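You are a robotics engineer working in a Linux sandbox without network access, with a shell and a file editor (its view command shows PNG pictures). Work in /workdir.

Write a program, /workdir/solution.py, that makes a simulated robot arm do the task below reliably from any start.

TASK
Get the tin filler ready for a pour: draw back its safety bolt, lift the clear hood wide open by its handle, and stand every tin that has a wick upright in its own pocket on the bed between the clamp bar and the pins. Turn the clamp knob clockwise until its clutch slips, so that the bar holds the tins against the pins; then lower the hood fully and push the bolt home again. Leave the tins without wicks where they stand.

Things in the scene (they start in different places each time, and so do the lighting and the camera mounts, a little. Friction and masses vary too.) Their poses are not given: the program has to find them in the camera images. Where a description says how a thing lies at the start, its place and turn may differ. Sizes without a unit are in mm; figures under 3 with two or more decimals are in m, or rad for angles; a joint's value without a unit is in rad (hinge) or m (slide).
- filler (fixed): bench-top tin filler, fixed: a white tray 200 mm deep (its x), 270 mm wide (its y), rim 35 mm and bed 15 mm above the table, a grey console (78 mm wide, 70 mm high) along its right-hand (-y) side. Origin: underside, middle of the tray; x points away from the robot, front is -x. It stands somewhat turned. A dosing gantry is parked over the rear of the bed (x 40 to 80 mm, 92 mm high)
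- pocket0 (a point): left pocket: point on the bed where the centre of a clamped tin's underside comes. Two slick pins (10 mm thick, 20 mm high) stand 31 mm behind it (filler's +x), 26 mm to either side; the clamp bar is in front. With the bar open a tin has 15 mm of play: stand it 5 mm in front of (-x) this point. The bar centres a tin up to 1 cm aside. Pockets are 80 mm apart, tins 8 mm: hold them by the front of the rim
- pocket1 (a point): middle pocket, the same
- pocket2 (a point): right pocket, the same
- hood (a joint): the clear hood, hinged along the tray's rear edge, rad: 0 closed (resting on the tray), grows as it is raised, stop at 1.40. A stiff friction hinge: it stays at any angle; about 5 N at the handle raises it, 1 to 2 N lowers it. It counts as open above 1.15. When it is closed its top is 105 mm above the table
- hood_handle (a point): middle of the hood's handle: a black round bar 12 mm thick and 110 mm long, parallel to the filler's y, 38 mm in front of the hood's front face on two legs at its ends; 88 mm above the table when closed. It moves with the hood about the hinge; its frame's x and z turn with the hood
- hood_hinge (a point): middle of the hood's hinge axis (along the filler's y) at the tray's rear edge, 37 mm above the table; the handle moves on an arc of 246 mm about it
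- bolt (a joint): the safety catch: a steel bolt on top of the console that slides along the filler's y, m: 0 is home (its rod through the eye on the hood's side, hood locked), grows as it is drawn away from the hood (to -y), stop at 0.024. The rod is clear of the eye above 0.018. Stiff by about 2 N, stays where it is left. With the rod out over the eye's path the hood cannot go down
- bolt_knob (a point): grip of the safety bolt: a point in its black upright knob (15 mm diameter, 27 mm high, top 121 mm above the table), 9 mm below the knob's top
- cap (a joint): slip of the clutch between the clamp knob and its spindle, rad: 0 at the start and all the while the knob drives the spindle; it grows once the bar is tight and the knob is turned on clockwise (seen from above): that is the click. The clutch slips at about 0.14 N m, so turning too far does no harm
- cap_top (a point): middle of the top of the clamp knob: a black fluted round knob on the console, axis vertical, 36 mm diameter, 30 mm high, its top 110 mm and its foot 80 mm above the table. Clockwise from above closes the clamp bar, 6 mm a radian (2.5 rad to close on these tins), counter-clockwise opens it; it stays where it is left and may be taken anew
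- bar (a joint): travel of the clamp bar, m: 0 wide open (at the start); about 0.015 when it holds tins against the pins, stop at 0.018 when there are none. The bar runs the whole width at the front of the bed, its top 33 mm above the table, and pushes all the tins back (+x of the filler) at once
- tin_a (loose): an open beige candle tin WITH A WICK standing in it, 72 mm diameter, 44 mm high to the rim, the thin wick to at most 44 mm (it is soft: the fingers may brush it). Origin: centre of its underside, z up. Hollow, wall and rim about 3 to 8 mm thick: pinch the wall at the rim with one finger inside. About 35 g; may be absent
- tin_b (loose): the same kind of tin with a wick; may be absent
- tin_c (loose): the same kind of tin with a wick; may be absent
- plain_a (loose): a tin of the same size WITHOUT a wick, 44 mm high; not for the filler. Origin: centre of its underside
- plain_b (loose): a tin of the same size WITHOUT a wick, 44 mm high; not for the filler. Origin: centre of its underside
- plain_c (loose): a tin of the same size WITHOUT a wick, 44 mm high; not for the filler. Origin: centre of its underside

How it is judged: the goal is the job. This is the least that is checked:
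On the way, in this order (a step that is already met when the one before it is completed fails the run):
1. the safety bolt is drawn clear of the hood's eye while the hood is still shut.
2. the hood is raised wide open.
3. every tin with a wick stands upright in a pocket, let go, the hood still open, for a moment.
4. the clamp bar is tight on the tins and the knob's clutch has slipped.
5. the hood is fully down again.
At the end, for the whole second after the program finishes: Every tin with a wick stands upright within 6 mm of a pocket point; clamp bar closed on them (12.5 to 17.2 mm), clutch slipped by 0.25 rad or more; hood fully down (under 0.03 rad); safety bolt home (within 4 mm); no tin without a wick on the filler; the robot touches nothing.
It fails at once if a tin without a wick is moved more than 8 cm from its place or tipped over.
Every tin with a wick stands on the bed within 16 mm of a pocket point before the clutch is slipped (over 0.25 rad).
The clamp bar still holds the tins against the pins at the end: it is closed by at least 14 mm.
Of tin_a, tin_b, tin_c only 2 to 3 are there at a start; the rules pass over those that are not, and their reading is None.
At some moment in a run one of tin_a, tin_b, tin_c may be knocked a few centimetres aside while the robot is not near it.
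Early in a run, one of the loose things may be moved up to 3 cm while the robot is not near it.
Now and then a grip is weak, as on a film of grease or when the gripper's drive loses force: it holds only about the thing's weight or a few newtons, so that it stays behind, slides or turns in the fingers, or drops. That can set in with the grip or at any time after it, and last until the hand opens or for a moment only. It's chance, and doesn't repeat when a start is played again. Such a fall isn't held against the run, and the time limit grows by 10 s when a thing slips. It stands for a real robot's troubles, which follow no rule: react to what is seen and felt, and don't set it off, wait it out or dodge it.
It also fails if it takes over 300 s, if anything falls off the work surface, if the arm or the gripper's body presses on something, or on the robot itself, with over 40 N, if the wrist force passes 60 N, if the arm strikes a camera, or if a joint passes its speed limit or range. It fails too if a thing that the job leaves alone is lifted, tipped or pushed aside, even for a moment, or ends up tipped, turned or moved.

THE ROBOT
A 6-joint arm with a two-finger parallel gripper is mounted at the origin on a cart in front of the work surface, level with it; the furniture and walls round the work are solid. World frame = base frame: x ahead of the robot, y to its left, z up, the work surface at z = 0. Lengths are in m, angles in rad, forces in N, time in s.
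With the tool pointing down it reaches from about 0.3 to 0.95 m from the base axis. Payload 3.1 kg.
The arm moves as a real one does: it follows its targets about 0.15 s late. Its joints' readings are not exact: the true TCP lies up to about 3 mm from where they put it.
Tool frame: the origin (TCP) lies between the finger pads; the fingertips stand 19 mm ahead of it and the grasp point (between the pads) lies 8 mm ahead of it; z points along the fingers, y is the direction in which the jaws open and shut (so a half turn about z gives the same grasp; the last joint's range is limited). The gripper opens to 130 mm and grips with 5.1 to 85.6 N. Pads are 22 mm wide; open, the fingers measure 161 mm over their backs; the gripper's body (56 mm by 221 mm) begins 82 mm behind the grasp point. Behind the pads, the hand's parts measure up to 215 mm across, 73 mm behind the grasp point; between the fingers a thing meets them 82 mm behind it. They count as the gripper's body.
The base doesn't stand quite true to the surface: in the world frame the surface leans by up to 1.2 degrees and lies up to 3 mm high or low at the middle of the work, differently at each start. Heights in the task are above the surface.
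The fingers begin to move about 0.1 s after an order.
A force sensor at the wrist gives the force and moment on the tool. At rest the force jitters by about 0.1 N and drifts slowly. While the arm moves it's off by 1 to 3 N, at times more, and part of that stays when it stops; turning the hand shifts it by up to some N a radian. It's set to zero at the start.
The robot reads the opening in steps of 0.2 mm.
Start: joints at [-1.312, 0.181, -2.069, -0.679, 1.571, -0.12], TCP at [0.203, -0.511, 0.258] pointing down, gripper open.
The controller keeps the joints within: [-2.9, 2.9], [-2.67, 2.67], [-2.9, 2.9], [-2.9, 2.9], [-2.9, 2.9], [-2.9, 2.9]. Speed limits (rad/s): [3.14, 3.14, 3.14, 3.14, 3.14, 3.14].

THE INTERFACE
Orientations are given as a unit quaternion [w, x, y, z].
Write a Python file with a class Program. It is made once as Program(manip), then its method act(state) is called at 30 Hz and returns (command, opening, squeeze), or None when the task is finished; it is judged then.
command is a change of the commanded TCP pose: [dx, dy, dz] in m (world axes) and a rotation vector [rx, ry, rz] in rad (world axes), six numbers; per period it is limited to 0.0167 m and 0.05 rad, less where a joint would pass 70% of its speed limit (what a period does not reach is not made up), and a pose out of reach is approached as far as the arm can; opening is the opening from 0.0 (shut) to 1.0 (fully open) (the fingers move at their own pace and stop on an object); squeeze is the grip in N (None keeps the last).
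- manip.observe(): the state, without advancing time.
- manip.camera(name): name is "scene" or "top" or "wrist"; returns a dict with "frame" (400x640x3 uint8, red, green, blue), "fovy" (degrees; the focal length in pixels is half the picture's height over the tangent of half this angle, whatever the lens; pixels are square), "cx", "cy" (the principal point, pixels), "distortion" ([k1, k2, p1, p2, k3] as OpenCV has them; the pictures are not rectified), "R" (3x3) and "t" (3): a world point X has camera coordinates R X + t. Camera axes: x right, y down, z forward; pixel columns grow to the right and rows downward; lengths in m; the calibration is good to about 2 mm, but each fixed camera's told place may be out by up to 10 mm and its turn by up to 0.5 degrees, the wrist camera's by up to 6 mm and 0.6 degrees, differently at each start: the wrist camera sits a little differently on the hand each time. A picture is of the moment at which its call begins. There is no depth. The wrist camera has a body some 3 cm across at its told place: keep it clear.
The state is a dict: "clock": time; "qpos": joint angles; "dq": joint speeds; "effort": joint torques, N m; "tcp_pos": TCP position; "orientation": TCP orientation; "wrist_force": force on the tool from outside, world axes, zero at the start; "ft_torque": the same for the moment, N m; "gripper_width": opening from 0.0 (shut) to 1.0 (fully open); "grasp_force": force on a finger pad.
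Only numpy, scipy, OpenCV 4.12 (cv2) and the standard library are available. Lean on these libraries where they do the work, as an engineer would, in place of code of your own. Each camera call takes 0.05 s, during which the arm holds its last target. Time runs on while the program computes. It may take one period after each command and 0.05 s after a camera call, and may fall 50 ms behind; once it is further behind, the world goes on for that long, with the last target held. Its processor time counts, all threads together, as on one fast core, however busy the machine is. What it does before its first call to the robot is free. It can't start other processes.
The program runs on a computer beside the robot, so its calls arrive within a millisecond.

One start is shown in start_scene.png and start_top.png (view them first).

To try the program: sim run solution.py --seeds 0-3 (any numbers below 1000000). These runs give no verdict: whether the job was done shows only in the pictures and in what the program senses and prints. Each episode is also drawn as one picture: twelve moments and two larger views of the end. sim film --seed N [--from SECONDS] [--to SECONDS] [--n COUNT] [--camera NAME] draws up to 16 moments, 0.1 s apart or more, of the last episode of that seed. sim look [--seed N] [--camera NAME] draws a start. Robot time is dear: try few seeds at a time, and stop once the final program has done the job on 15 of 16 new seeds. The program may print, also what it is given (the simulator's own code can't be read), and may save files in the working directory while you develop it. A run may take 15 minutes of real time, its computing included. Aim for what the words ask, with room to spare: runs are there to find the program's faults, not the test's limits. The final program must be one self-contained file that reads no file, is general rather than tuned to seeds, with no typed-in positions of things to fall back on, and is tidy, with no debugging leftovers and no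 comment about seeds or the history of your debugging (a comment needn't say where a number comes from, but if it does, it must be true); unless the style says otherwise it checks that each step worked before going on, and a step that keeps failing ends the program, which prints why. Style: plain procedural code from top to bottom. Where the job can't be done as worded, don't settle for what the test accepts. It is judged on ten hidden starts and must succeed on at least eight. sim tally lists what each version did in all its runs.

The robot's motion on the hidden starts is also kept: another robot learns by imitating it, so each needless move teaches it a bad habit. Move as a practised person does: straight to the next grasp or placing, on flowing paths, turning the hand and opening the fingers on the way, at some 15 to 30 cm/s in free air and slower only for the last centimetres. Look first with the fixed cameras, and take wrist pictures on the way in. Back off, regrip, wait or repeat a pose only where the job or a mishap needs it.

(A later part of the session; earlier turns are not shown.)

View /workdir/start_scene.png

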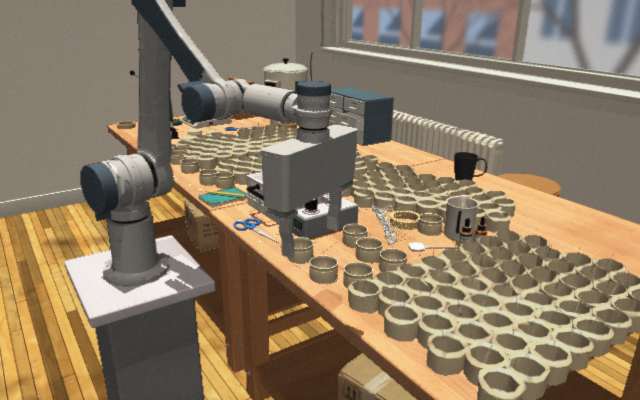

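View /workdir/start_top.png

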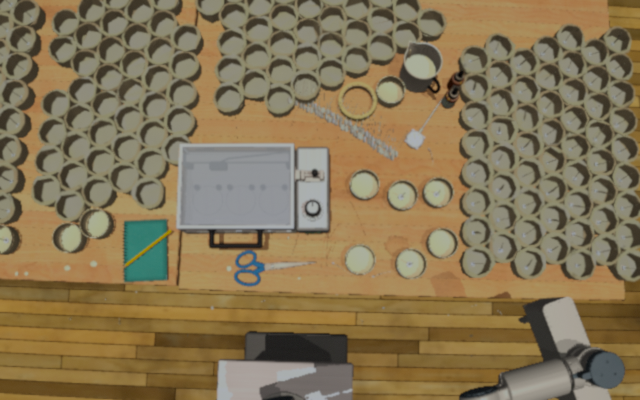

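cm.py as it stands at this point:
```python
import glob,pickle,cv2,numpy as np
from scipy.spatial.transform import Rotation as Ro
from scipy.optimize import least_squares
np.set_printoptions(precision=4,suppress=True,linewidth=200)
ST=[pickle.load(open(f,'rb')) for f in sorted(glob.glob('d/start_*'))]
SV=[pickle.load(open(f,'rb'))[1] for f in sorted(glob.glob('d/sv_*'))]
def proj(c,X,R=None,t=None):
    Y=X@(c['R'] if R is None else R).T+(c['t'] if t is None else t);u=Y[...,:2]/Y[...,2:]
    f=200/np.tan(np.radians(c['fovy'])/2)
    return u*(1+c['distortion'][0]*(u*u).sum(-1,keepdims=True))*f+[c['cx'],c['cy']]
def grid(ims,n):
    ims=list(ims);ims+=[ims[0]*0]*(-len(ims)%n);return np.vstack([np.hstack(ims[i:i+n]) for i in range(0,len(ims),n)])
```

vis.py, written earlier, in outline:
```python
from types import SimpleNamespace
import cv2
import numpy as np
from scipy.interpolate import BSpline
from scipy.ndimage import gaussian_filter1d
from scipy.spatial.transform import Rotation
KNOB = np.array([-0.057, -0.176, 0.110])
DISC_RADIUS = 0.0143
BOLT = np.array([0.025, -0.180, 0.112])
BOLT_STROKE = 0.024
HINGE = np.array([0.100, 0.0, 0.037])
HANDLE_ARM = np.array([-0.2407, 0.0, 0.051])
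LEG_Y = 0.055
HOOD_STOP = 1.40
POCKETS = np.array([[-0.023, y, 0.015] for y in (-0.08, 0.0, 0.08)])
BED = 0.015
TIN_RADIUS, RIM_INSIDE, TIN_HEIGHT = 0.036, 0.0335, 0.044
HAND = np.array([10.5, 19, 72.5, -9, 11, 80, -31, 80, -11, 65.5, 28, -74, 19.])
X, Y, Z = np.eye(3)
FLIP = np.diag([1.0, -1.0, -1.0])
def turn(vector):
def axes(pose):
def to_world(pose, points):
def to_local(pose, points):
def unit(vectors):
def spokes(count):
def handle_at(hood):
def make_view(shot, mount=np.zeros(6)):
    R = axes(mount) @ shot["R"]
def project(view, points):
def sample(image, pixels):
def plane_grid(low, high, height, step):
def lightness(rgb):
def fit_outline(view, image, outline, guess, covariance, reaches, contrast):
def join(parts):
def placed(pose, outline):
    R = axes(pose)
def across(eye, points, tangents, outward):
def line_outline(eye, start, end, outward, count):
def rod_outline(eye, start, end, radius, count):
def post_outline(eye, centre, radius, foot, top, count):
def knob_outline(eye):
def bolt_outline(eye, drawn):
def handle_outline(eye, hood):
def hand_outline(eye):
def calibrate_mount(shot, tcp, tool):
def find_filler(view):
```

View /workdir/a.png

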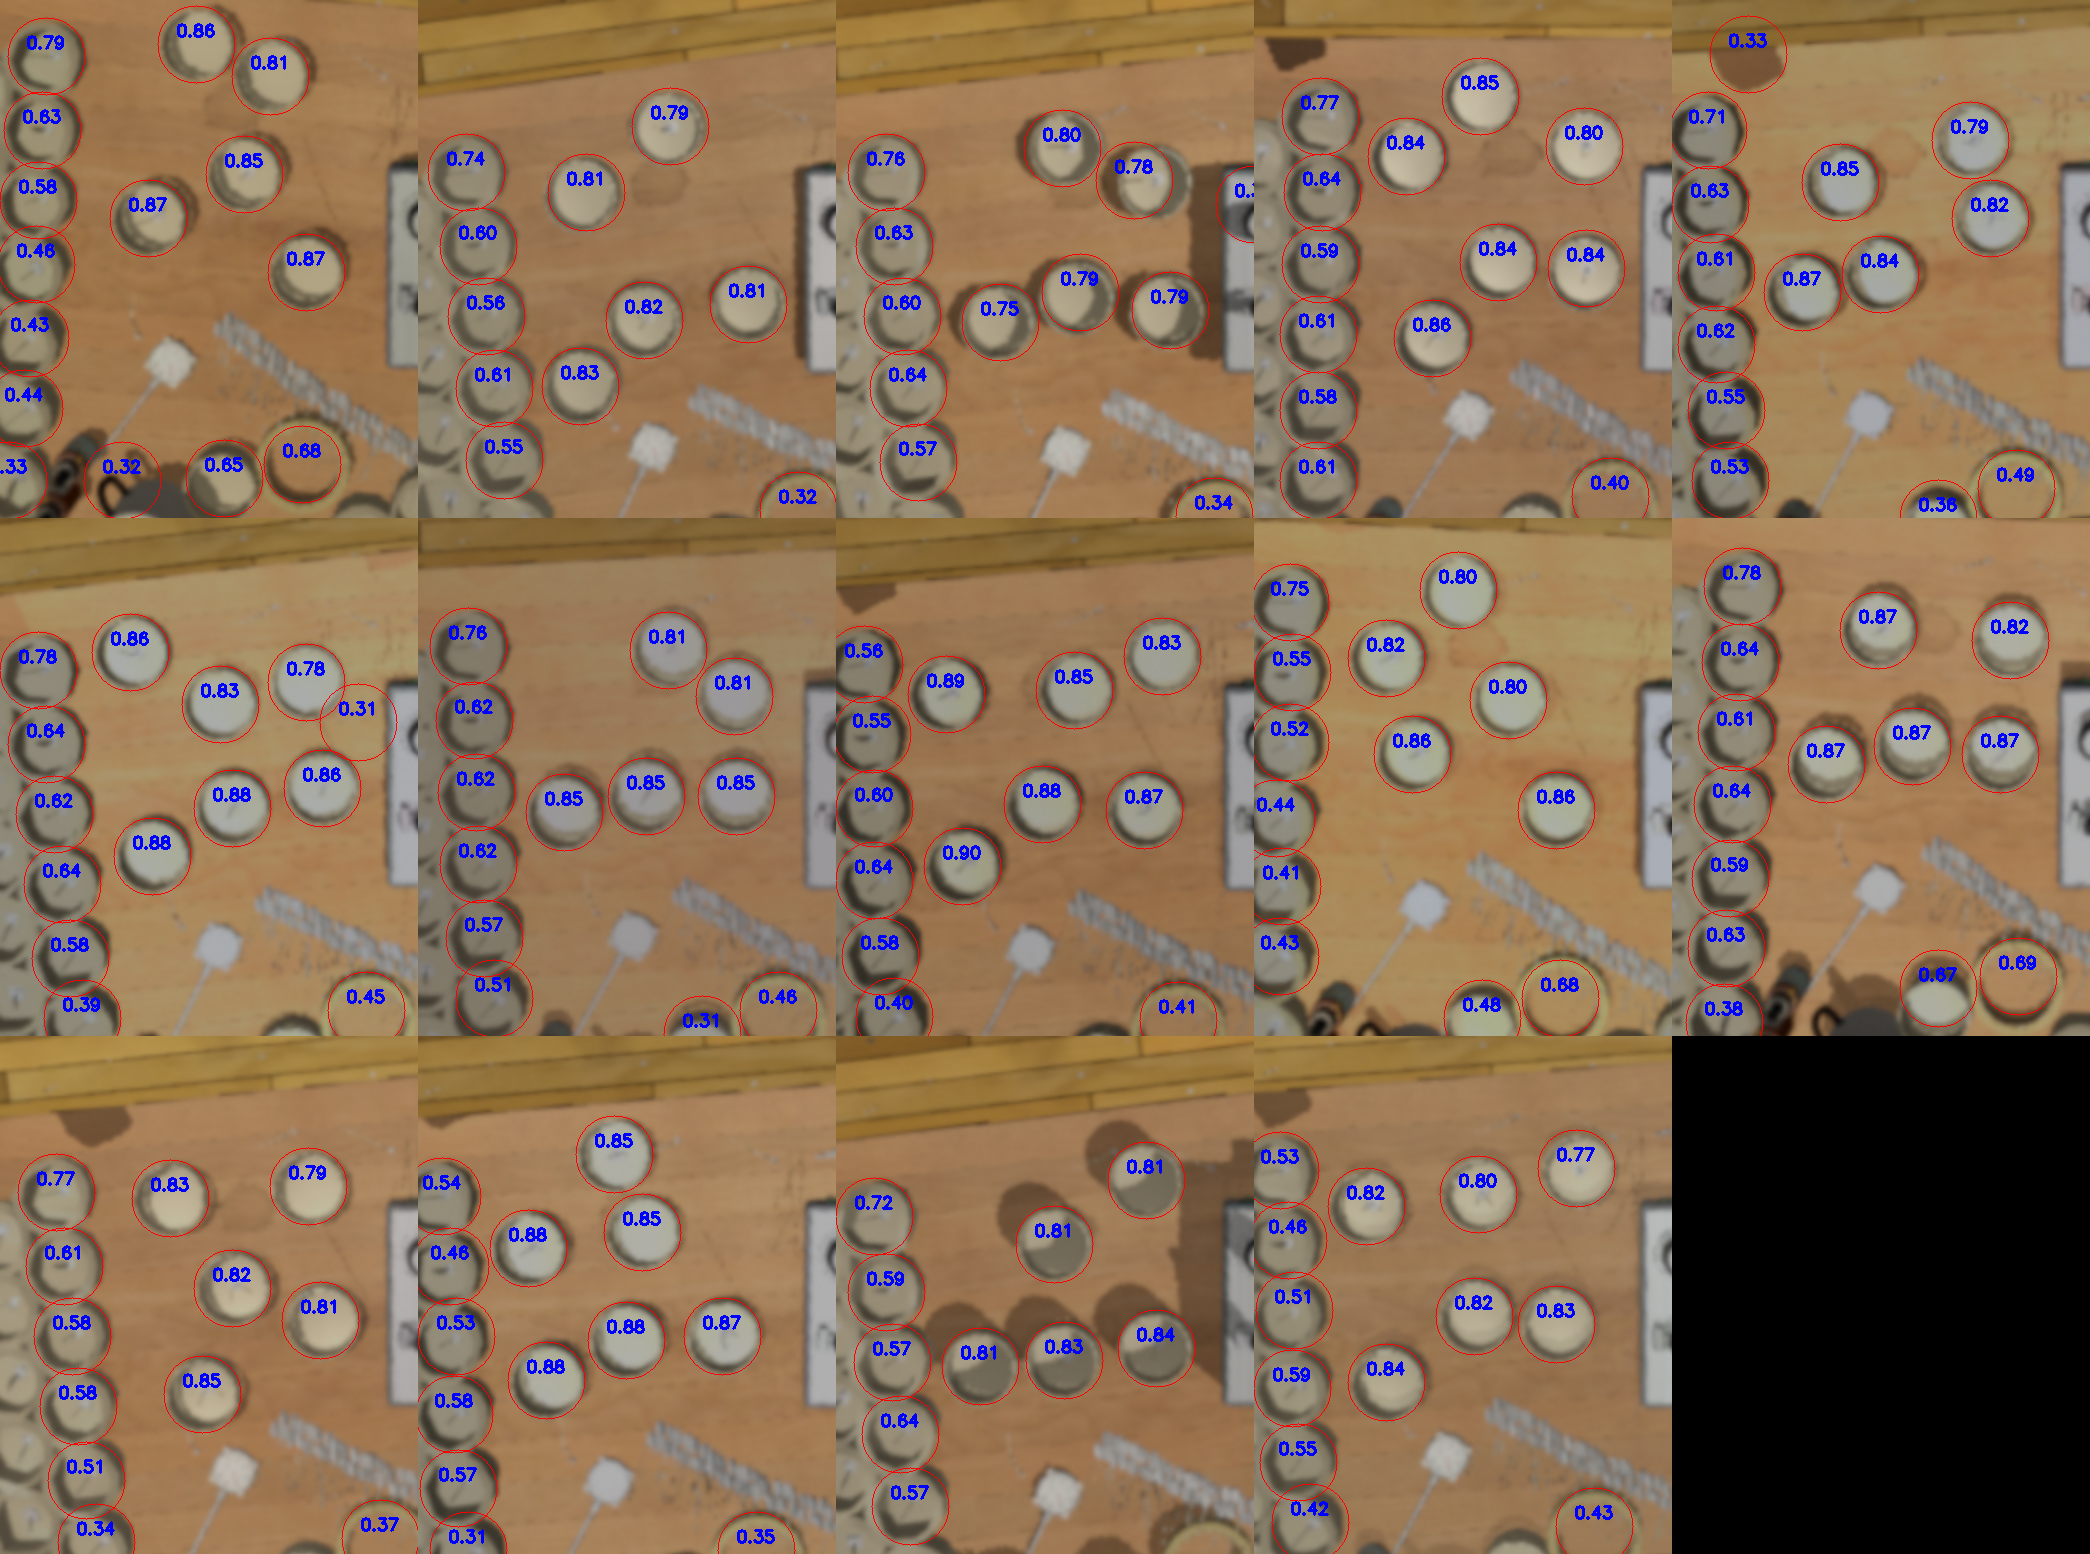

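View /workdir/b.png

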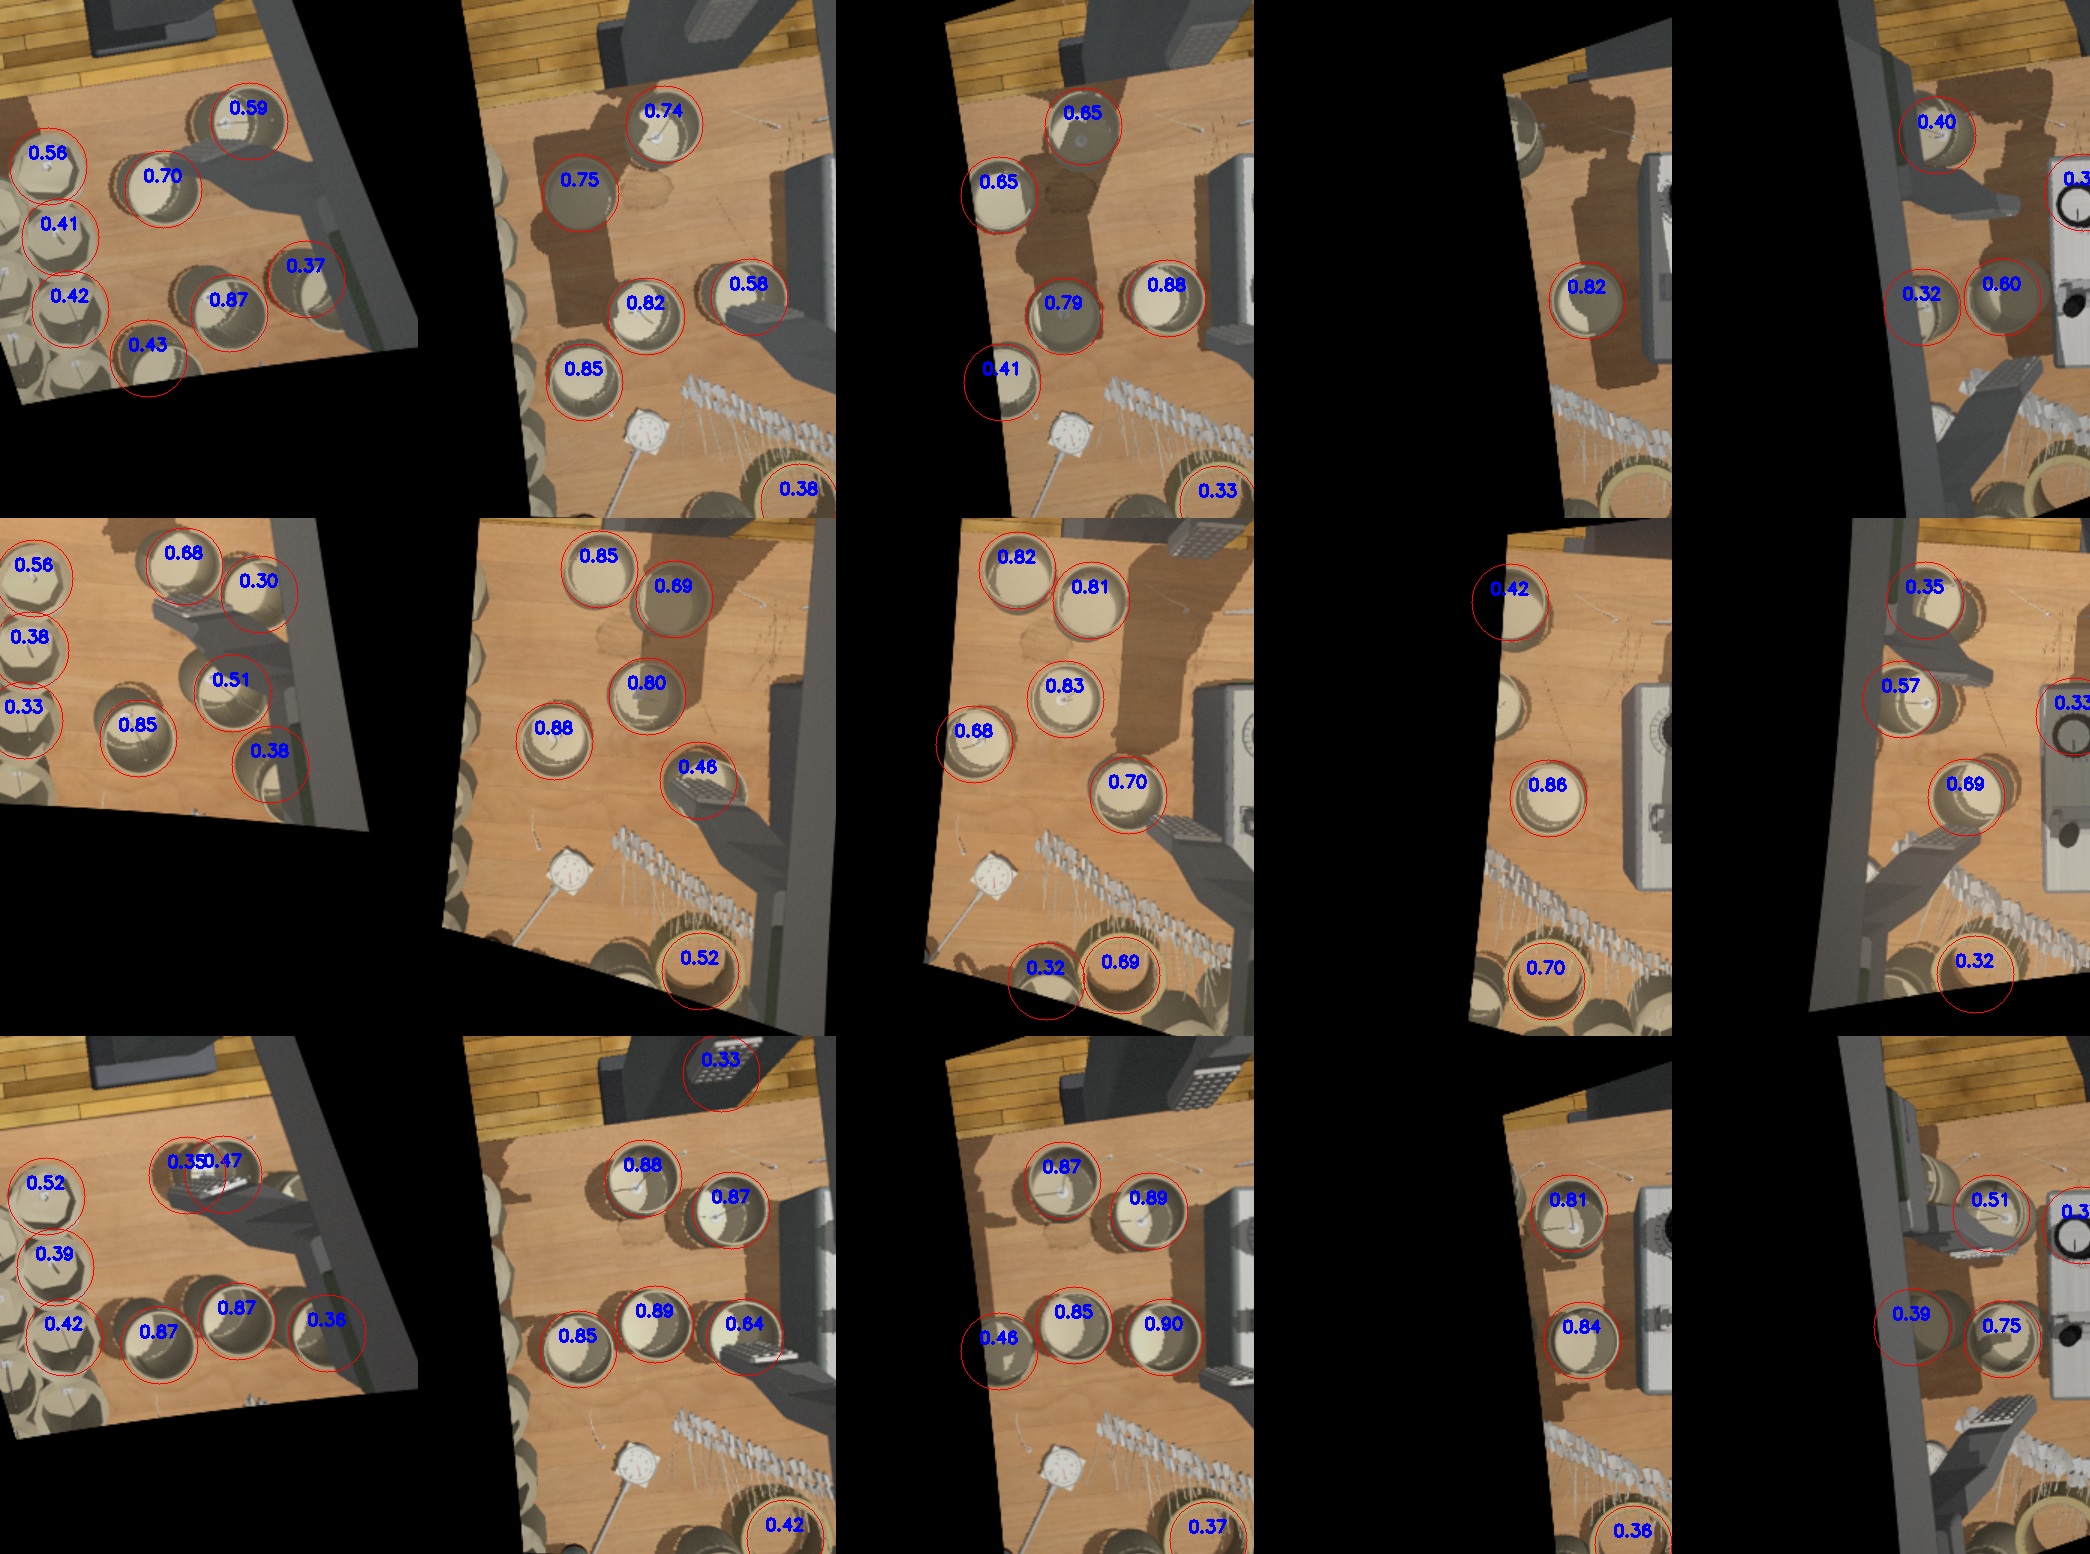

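```bash
cd /workdir; cat > cal.py <<'E'
from cm import *
import vis
from vis import *
def tool(st): return Ro.from_quat(st['orientation'],scalar_first=True).as_matrix()
def edges(im,px,n,reach,con,clear=None):
    steps=np.arange(-reach-1,reach+1.1,.5);L=px[:,None]+steps[:,None]*n[:,None];p=sample(im,L);s=p[:,4:]-p[:,:-4];pk=s.max(1,keepdims=True)
    near=abs(steps[2:-2]-steps[2:-2][s.argmax(1),None])<=1.5;m=np.maximum(s-.5*pk,0)*near+1e-9
    return px+n*(m@steps[2:-2]/m.sum(1))[:,None],(pk[:,0]>con)&(px>reach+2).all(1)&(px<np.array([640,400 if clear is None else clear])-reach-2).all(1)
def pn(v,o):
    p=project(v,o[0]);return p,unit(project(v,o[0]+1e-4*o[1])-p)
def mv(c,m):
    R=axes(m)@c['R'];t=to_world(m,c['t']);return SimpleNamespace(R=R,t=t,eye=-R.T@t,focal=200/np.tan(np.radians(c['fovy'])/2),centre=np.array([c['cx'],c['cy']]),k1=c['distortion'][0])
H0=np.array([10.5, 19, 72.5, -12, 11, 80.5, -33, 80, -11, 65.5, 28, -87, 18.]);G0=np.array([-57,-176,14.3,25,-180,55.])
idx=[1,0,2];VI=(5,6,7,8,9,13,14,15)
def setg(x):
    vis.HAND[:]=x[:13];g=x[13:19]/1000;vis.KNOB[:2]=g[:2];vis.DISC_RADIUS=g[2];vis.BOLT[:2]=g[3:5];vis.LEG_Y=g[5]
    return x[19:19+84].reshape(-1,6)/1000,x[103:].reshape(-1,6)/1000
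EY={}
def model(x,fill):
    M,F=setg(x);o=hand_outline(np.array([.0819,-.0226,-.1584]));out=[]
    for d,m in zip(ST,M):
        R=tool(d['st']);out.append(pn(mv(d['wrist'],m),(o[0]@R.T+d['st']['tcp_pos'],o[1]@R.T)))
    if fill:
      for k in range(3):
        for i in VI:
            v=mv(SV[k][i],M[idx[k]]);e=EY.setdefault((k,i),to_local(F[k],v.eye));out.append(pn(v,placed(F[k],join([knob_outline(e),bolt_outline(e,0),handle_outline(e,0)]))))
    return out
IM=[np.minimum(d['wrist']['frame'][...,0].astype(np.float32)-d['wrist']['frame'][...,2],60) for d in ST]+[np.minimum(lightness(SV[k][i]['frame'].astype(np.float32)),110) for k in range(3) for i in VI]
x=np.r_[H0,G0,np.zeros(84),561,93.4,0,0,0,-116,559,141,0,0,0,76,550,92,0,0,0,-107];x0=x.copy()
sig=np.r_[.7,.3,2,5,2,.5,5,3,.7,1,4,8,2,[5]*6,[3,3,3,4,4,4]*14,[50,50,3,12,12,100]*3]
for reach,fill in ((35,0),(16,0),(8,0),(4,0),(14,1),(8,1),(4,1),(3,1)):
    EY.clear();cur=model(x,fill);E=[edges(im,p,n,reach if (j>13 or not fill) else 4,12,330 if j>13 else None)+(n,) for j,(im,(p,n)) in enumerate(zip(IM,cur))]
    def res(x): return [((p-e)*n).sum(1)*f for (p,_),(e,f,n) in zip(model(x,fill),E)]
    def f(x):
        r=np.concatenate(res(x));s=reach/4;return np.r_[.7*np.sign(r)*s*np.sqrt(np.log1p((r/s)**2)),(x-x0)/sig]
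    x=least_squares(f,x,max_nfev=8,x_scale=np.minimum(sig,3)).x
print(x[:13].round(1),x[13:19].round(1));M,F=setg(x);print(M*1000,M.mean(0)*1000,F*1000,sep='\n');print([round(np.mean(abs(r[e[1]])<1),2) for r,e in zip(res(x),E)])
cur=model(x,1);fr=[d['wrist']['frame'] for d in ST]+[SV[k][i]['frame'] for k in range(3) for i in VI];ims=[]
for j in (0,4,15,17,19,21):
    im=cv2.resize(fr[j][...,::-1],None,fx=1.5,fy=1.5)
    for p in cur[j][0]: cv2.circle(im,tuple(np.round((p+.5)*1.5-.5).astype(int).tolist()),1,(0,0,255),-1)
    ims.append(im)
cv2.imwrite('a.png',grid(ims,2))
E
time OMP_NUM_THREADS=1 python3 cal.py
```

View /workdir/a.png

```text
[ 10.2  18.9  75.2  -9.7  11.1  82.  -31.8  80.   -9.7  65.3  27.8 -85.1  17.3] [ -58.5 -174.8   13.    21.  -178.4   54.7]
[[ -3.4013   1.5248  -0.6917  -6.4423   2.0925  -8.6208]
 [  2.8901   2.6507  -0.9477  -5.0825  -1.7801 -10.0027]
 [  1.0969   3.4386   1.5955  -3.3305   7.2301   0.3783]
 [  1.3319  -0.0518  -2.5612  -1.0396   0.62    -2.7774]
 [  2.8927  -4.598    0.781    1.7259   1.3152   3.3377]
 [  1.64    -2.8465   3.5192  -1.6681  -0.5418  -4.7978]
 [  2.7727   0.8825  -3.9645  -1.2092   1.4296  -4.866 ]
 [ -0.3061  -0.3223  -1.5017  -3.9642   1.6119  -4.1248]
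 [ -0.6608   1.1642  -1.2844  -1.8084   2.3767   5.0587]
 [  3.7845   0.5933  -2.2177   3.5337   1.3299  -0.22  ]
 [ -2.1642   2.2519   3.292   -0.0854  -1.7017  -4.2394]
 [  0.6818  -1.0863  -4.1601  -0.207    0.9613  -0.2067]
 [  3.1025   3.3403   2.59    -1.7902   2.9641   3.3199]
 [  4.2504   1.0075  -3.3754   3.62     2.765    2.0105]]
[ 1.2794  0.5678 -0.6376 -1.2677  1.4766 -1.8393]
[[ 560.9813   91.5632    2.0852   15.3341   17.0512 -118.205 ]
 [ 558.6061  129.129    -1.3327   10.0031   13.682    90.6328]
 [ 549.685    92.9413   -0.6376   15.4112   13.298  -101.3236]]
[np.float64(0.8), np.float64(0.9), np.float64(0.9), np.float64(0.92), np.float64(0.93), np.float64(0.94), np.float64(0.94), np.float64(0.95), np.float64(0.94), np.float64(0.96), np.float64(0.96), np.float64(0.95), np.float64(0.94), np.float64(0.95), np.float64(0.52), np.float64(0.58), np.float64(0.59), np.float64(0.71), np.float64(0.71), np.float64(0.81), np.float64(0.65), np.float64(0.64), np.float64(0.6), np.float64(0.62), np.float64(0.6), np.float64(0.92), np.float64(0.8), np.float64(0.78), np.float64(0.75), np.float64(0.72), np.float64(0.64), np.float64(0.64), np.float64(0.52), np.float64(0.7), np.float64(0.82), np.float64(0.75), np.float64(0.58), np.float64(0.65)]

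real	1m30.664s
user	1m30.383s
sys	0m0.248s
```

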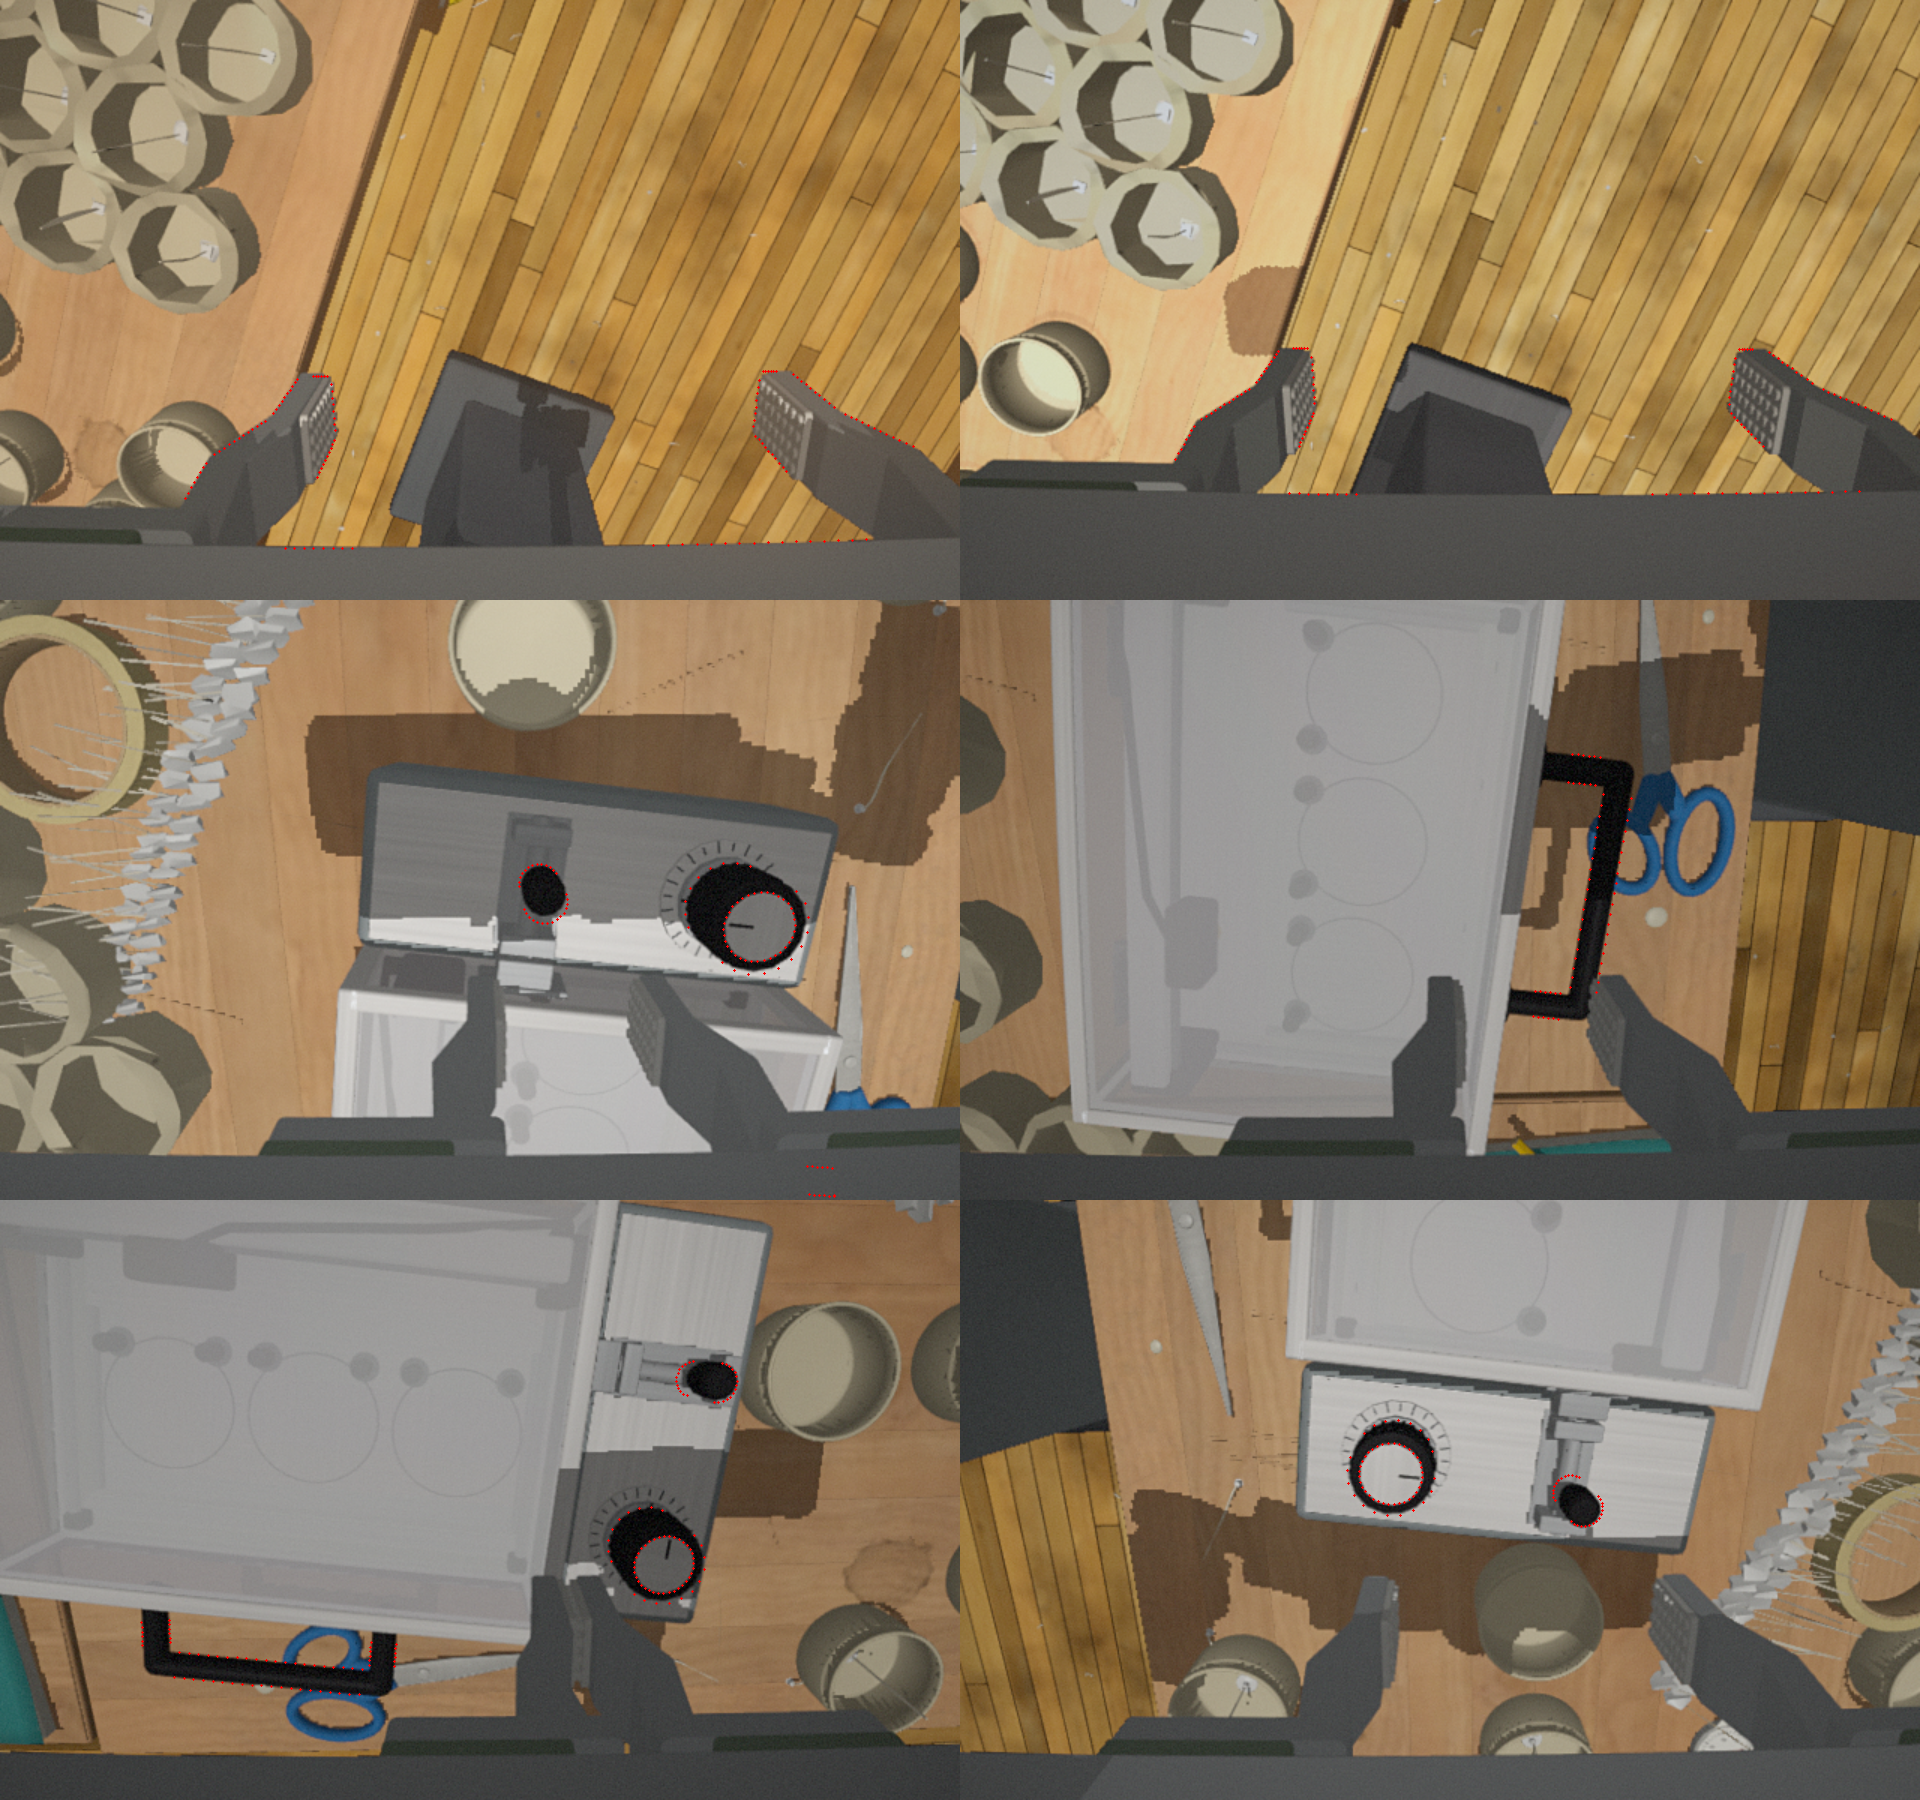

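```bash
cd /workdir; python3 - <<'E'
s=open('cal.py').read()
s=s.replace("H0=np.array([10.5, 19, 72.5, -12, 11, 80.5, -33, 80, -11, 65.5, 28, -87, 18.]);G0=np.array([-57,-176,14.3,25,-180,55.])","H0=np.array([10.5, 19, 75, -10, 11, 81, -32, 80, -10, 65.3, 28, -85, 17.3]);G0=np.array([-58,-175,13,22,-178,55.])")
s=s.replace("return x[19:19+84].reshape(-1,6)/1000,x[103:].reshape(-1,6)/1000","return x[19:19+84].reshape(-1,6)/1000,x[103:121].reshape(-1,6)/1000")
s=s.replace("join([knob_outline(e),bolt_outline(e,0),handle_outline(e,0)])","fo(e,x[121:]/1000)")
s=s.replace("EY={}","""EY={}
def fo(e,g):
    out=spokes(36)
    return join([post_outline(e,KNOB,g[0],g[1],g[2],20),across(e,KNOB+g[3]*Z+vis.DISC_RADIUS*out,np.cross(Z,out),-out),post_outline(e,BOLT,g[4],g[5],g[6],28),handle_outline(e,0)]
      +[line_outline(e,[-.085,g[7],.0705],[.085,g[7],.0705],Y,20),line_outline(e,[-g[8],-.2,.0705],[-g[8],-.15,.0705],X,6),line_outline(e,[g[9],-.2,.0705],[g[9],-.15,.0705],-X,6)])""")
s=s.replace("561,93.4,0,0,0,-116,559,141,0,0,0,76,550,92,0,0,0,-107]","561,92,2,0,0,-118,559,129,-1,0,0,90,550,92,0,0,0,-101, 17.5,81,108,0,7.3,103,119.5,-210,96,96]").replace("[50,50,3,12,12,100]*3]","[50,50,3,12,12,100]*3,1,3,2,.4,1,6,2,5,5,5]").replace("np.minimum(lightness(SV[k][i]['frame'].astype(np.float32)),110)","np.minimum(lightness(SV[k][i]['frame'].astype(np.float32)),160)").replace("(14,1),(8,1)","(10,1),(6,1)")
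s+="\nprint(x[121:]);pickle.dump((M,F),open('d/cal.pkl','wb'))\n"
s+="""
for i,o in {13:[(169,202),(313,217),(456,232)],15:[(1479,661)],7:[(534,922)],8:[(1374,95),(1362,241),(1352,375)]}.items():
    for u,v in o: print(i,least_squares(lambda p:project(mv(SV[0][i],M[1]),to_world(F[0],[p[0],p[1],.015]))-((np.array([u%960,v%600])+.5)/1.5-.5),[0,0.]).x*1000)
"""
open('cal.py','w').write(s)
E
time OMP_NUM_THREADS=1 python3 cal.py
```

```text
[ 10.1  19.   75.2  -9.6  10.8  82.2 -31.3  80.1  -9.7  65.2  28.2 -85.6  17.2] [ -57.3 -174.4   12.9   22.5 -179.3   54.7]
[[ -3.9034   1.8605  -0.5051  -4.3767   3.9318 -10.5588]
 [  2.6425   2.9288  -0.845   -3.563   -1.1277 -12.3873]
 [  0.5936   3.7615   1.8404  -1.7649   9.0234  -2.2969]
 [  1.3517   0.005   -2.5892  -0.5525   0.4741  -3.0175]
 [  2.9558  -4.4793   0.6859   2.5902   1.0002   3.2378]
 [  1.6824  -2.7285   3.4626  -0.8082  -0.8449  -5.046 ]
 [  2.8074   0.9131  -3.9951  -0.9087   1.2197  -5.0669]
 [ -0.265   -0.2547  -1.5478  -3.3898   1.3626  -4.319 ]
 [ -0.6192   1.2234  -1.3136  -1.2955   2.1754   4.9208]
 [  3.8728   0.6643  -2.2431   4.1019   0.9389  -0.2946]
 [ -2.0927   2.3075   3.2444   0.4351  -1.9979  -4.3217]
 [  0.7578  -1.0113  -4.1991   0.4415   0.5898  -0.2941]
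 [  3.1862   3.4113   2.5719  -1.1989   2.6121   3.2242]
 [  4.3186   1.058   -3.3908   4.0389   2.4244   1.8738]]
[ 1.2349  0.69   -0.6303 -0.4465  1.5558 -2.4533]
[[ 561.754    91.3136    3.2334   16.4873    6.7532 -122.7628]
 [ 558.0555  127.8466   -2.2443    5.2156   21.9756   82.3776]
 [ 550.3755   92.8416    0.4166   18.3332    4.7077 -106.1163]]
[np.float64(0.77), np.float64(0.87), np.float64(0.83), np.float64(0.93), np.float64(0.93), np.float64(0.94), np.float64(0.94), np.float64(0.95), np.float64(0.93), np.float64(0.96), np.float64(0.95), np.float64(0.95), np.float64(0.95), np.float64(0.95), np.float64(0.97), np.float64(0.98), np.float64(0.94), np.float64(0.95), np.float64(0.98), np.float64(0.93), np.float64(0.94), np.float64(0.95), np.float64(0.97), np.float64(0.89), np.float64(0.96), np.float64(0.92), np.float64(0.93), np.float64(0.97), np.float64(0.95), np.float64(0.97), np.float64(0.98), np.float64(0.96), np.float64(0.69), np.float64(0.78), np.float64(0.93), np.float64(0.94), np.float64(0.78), np.float64(0.97)]
[  17.8225   82.2268  107.8959    0.7718    7.0445  100.6354  118.1219 -207.4968   99.1877   88.5473]
13 [-24.183   79.9096]
13 [-24.2431   0.2066]
13 [-24.1698 -79.3559]
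15 [-25.4741 -79.0326]
7 [-24.9541 -81.8901]
8 [-24.6254 -79.5318]
8 [-24.5686  -0.9896]
8 [-24.8756  79.0949]

real	1m42.909s
user	1m42.419s
sys	0m0.316s
```

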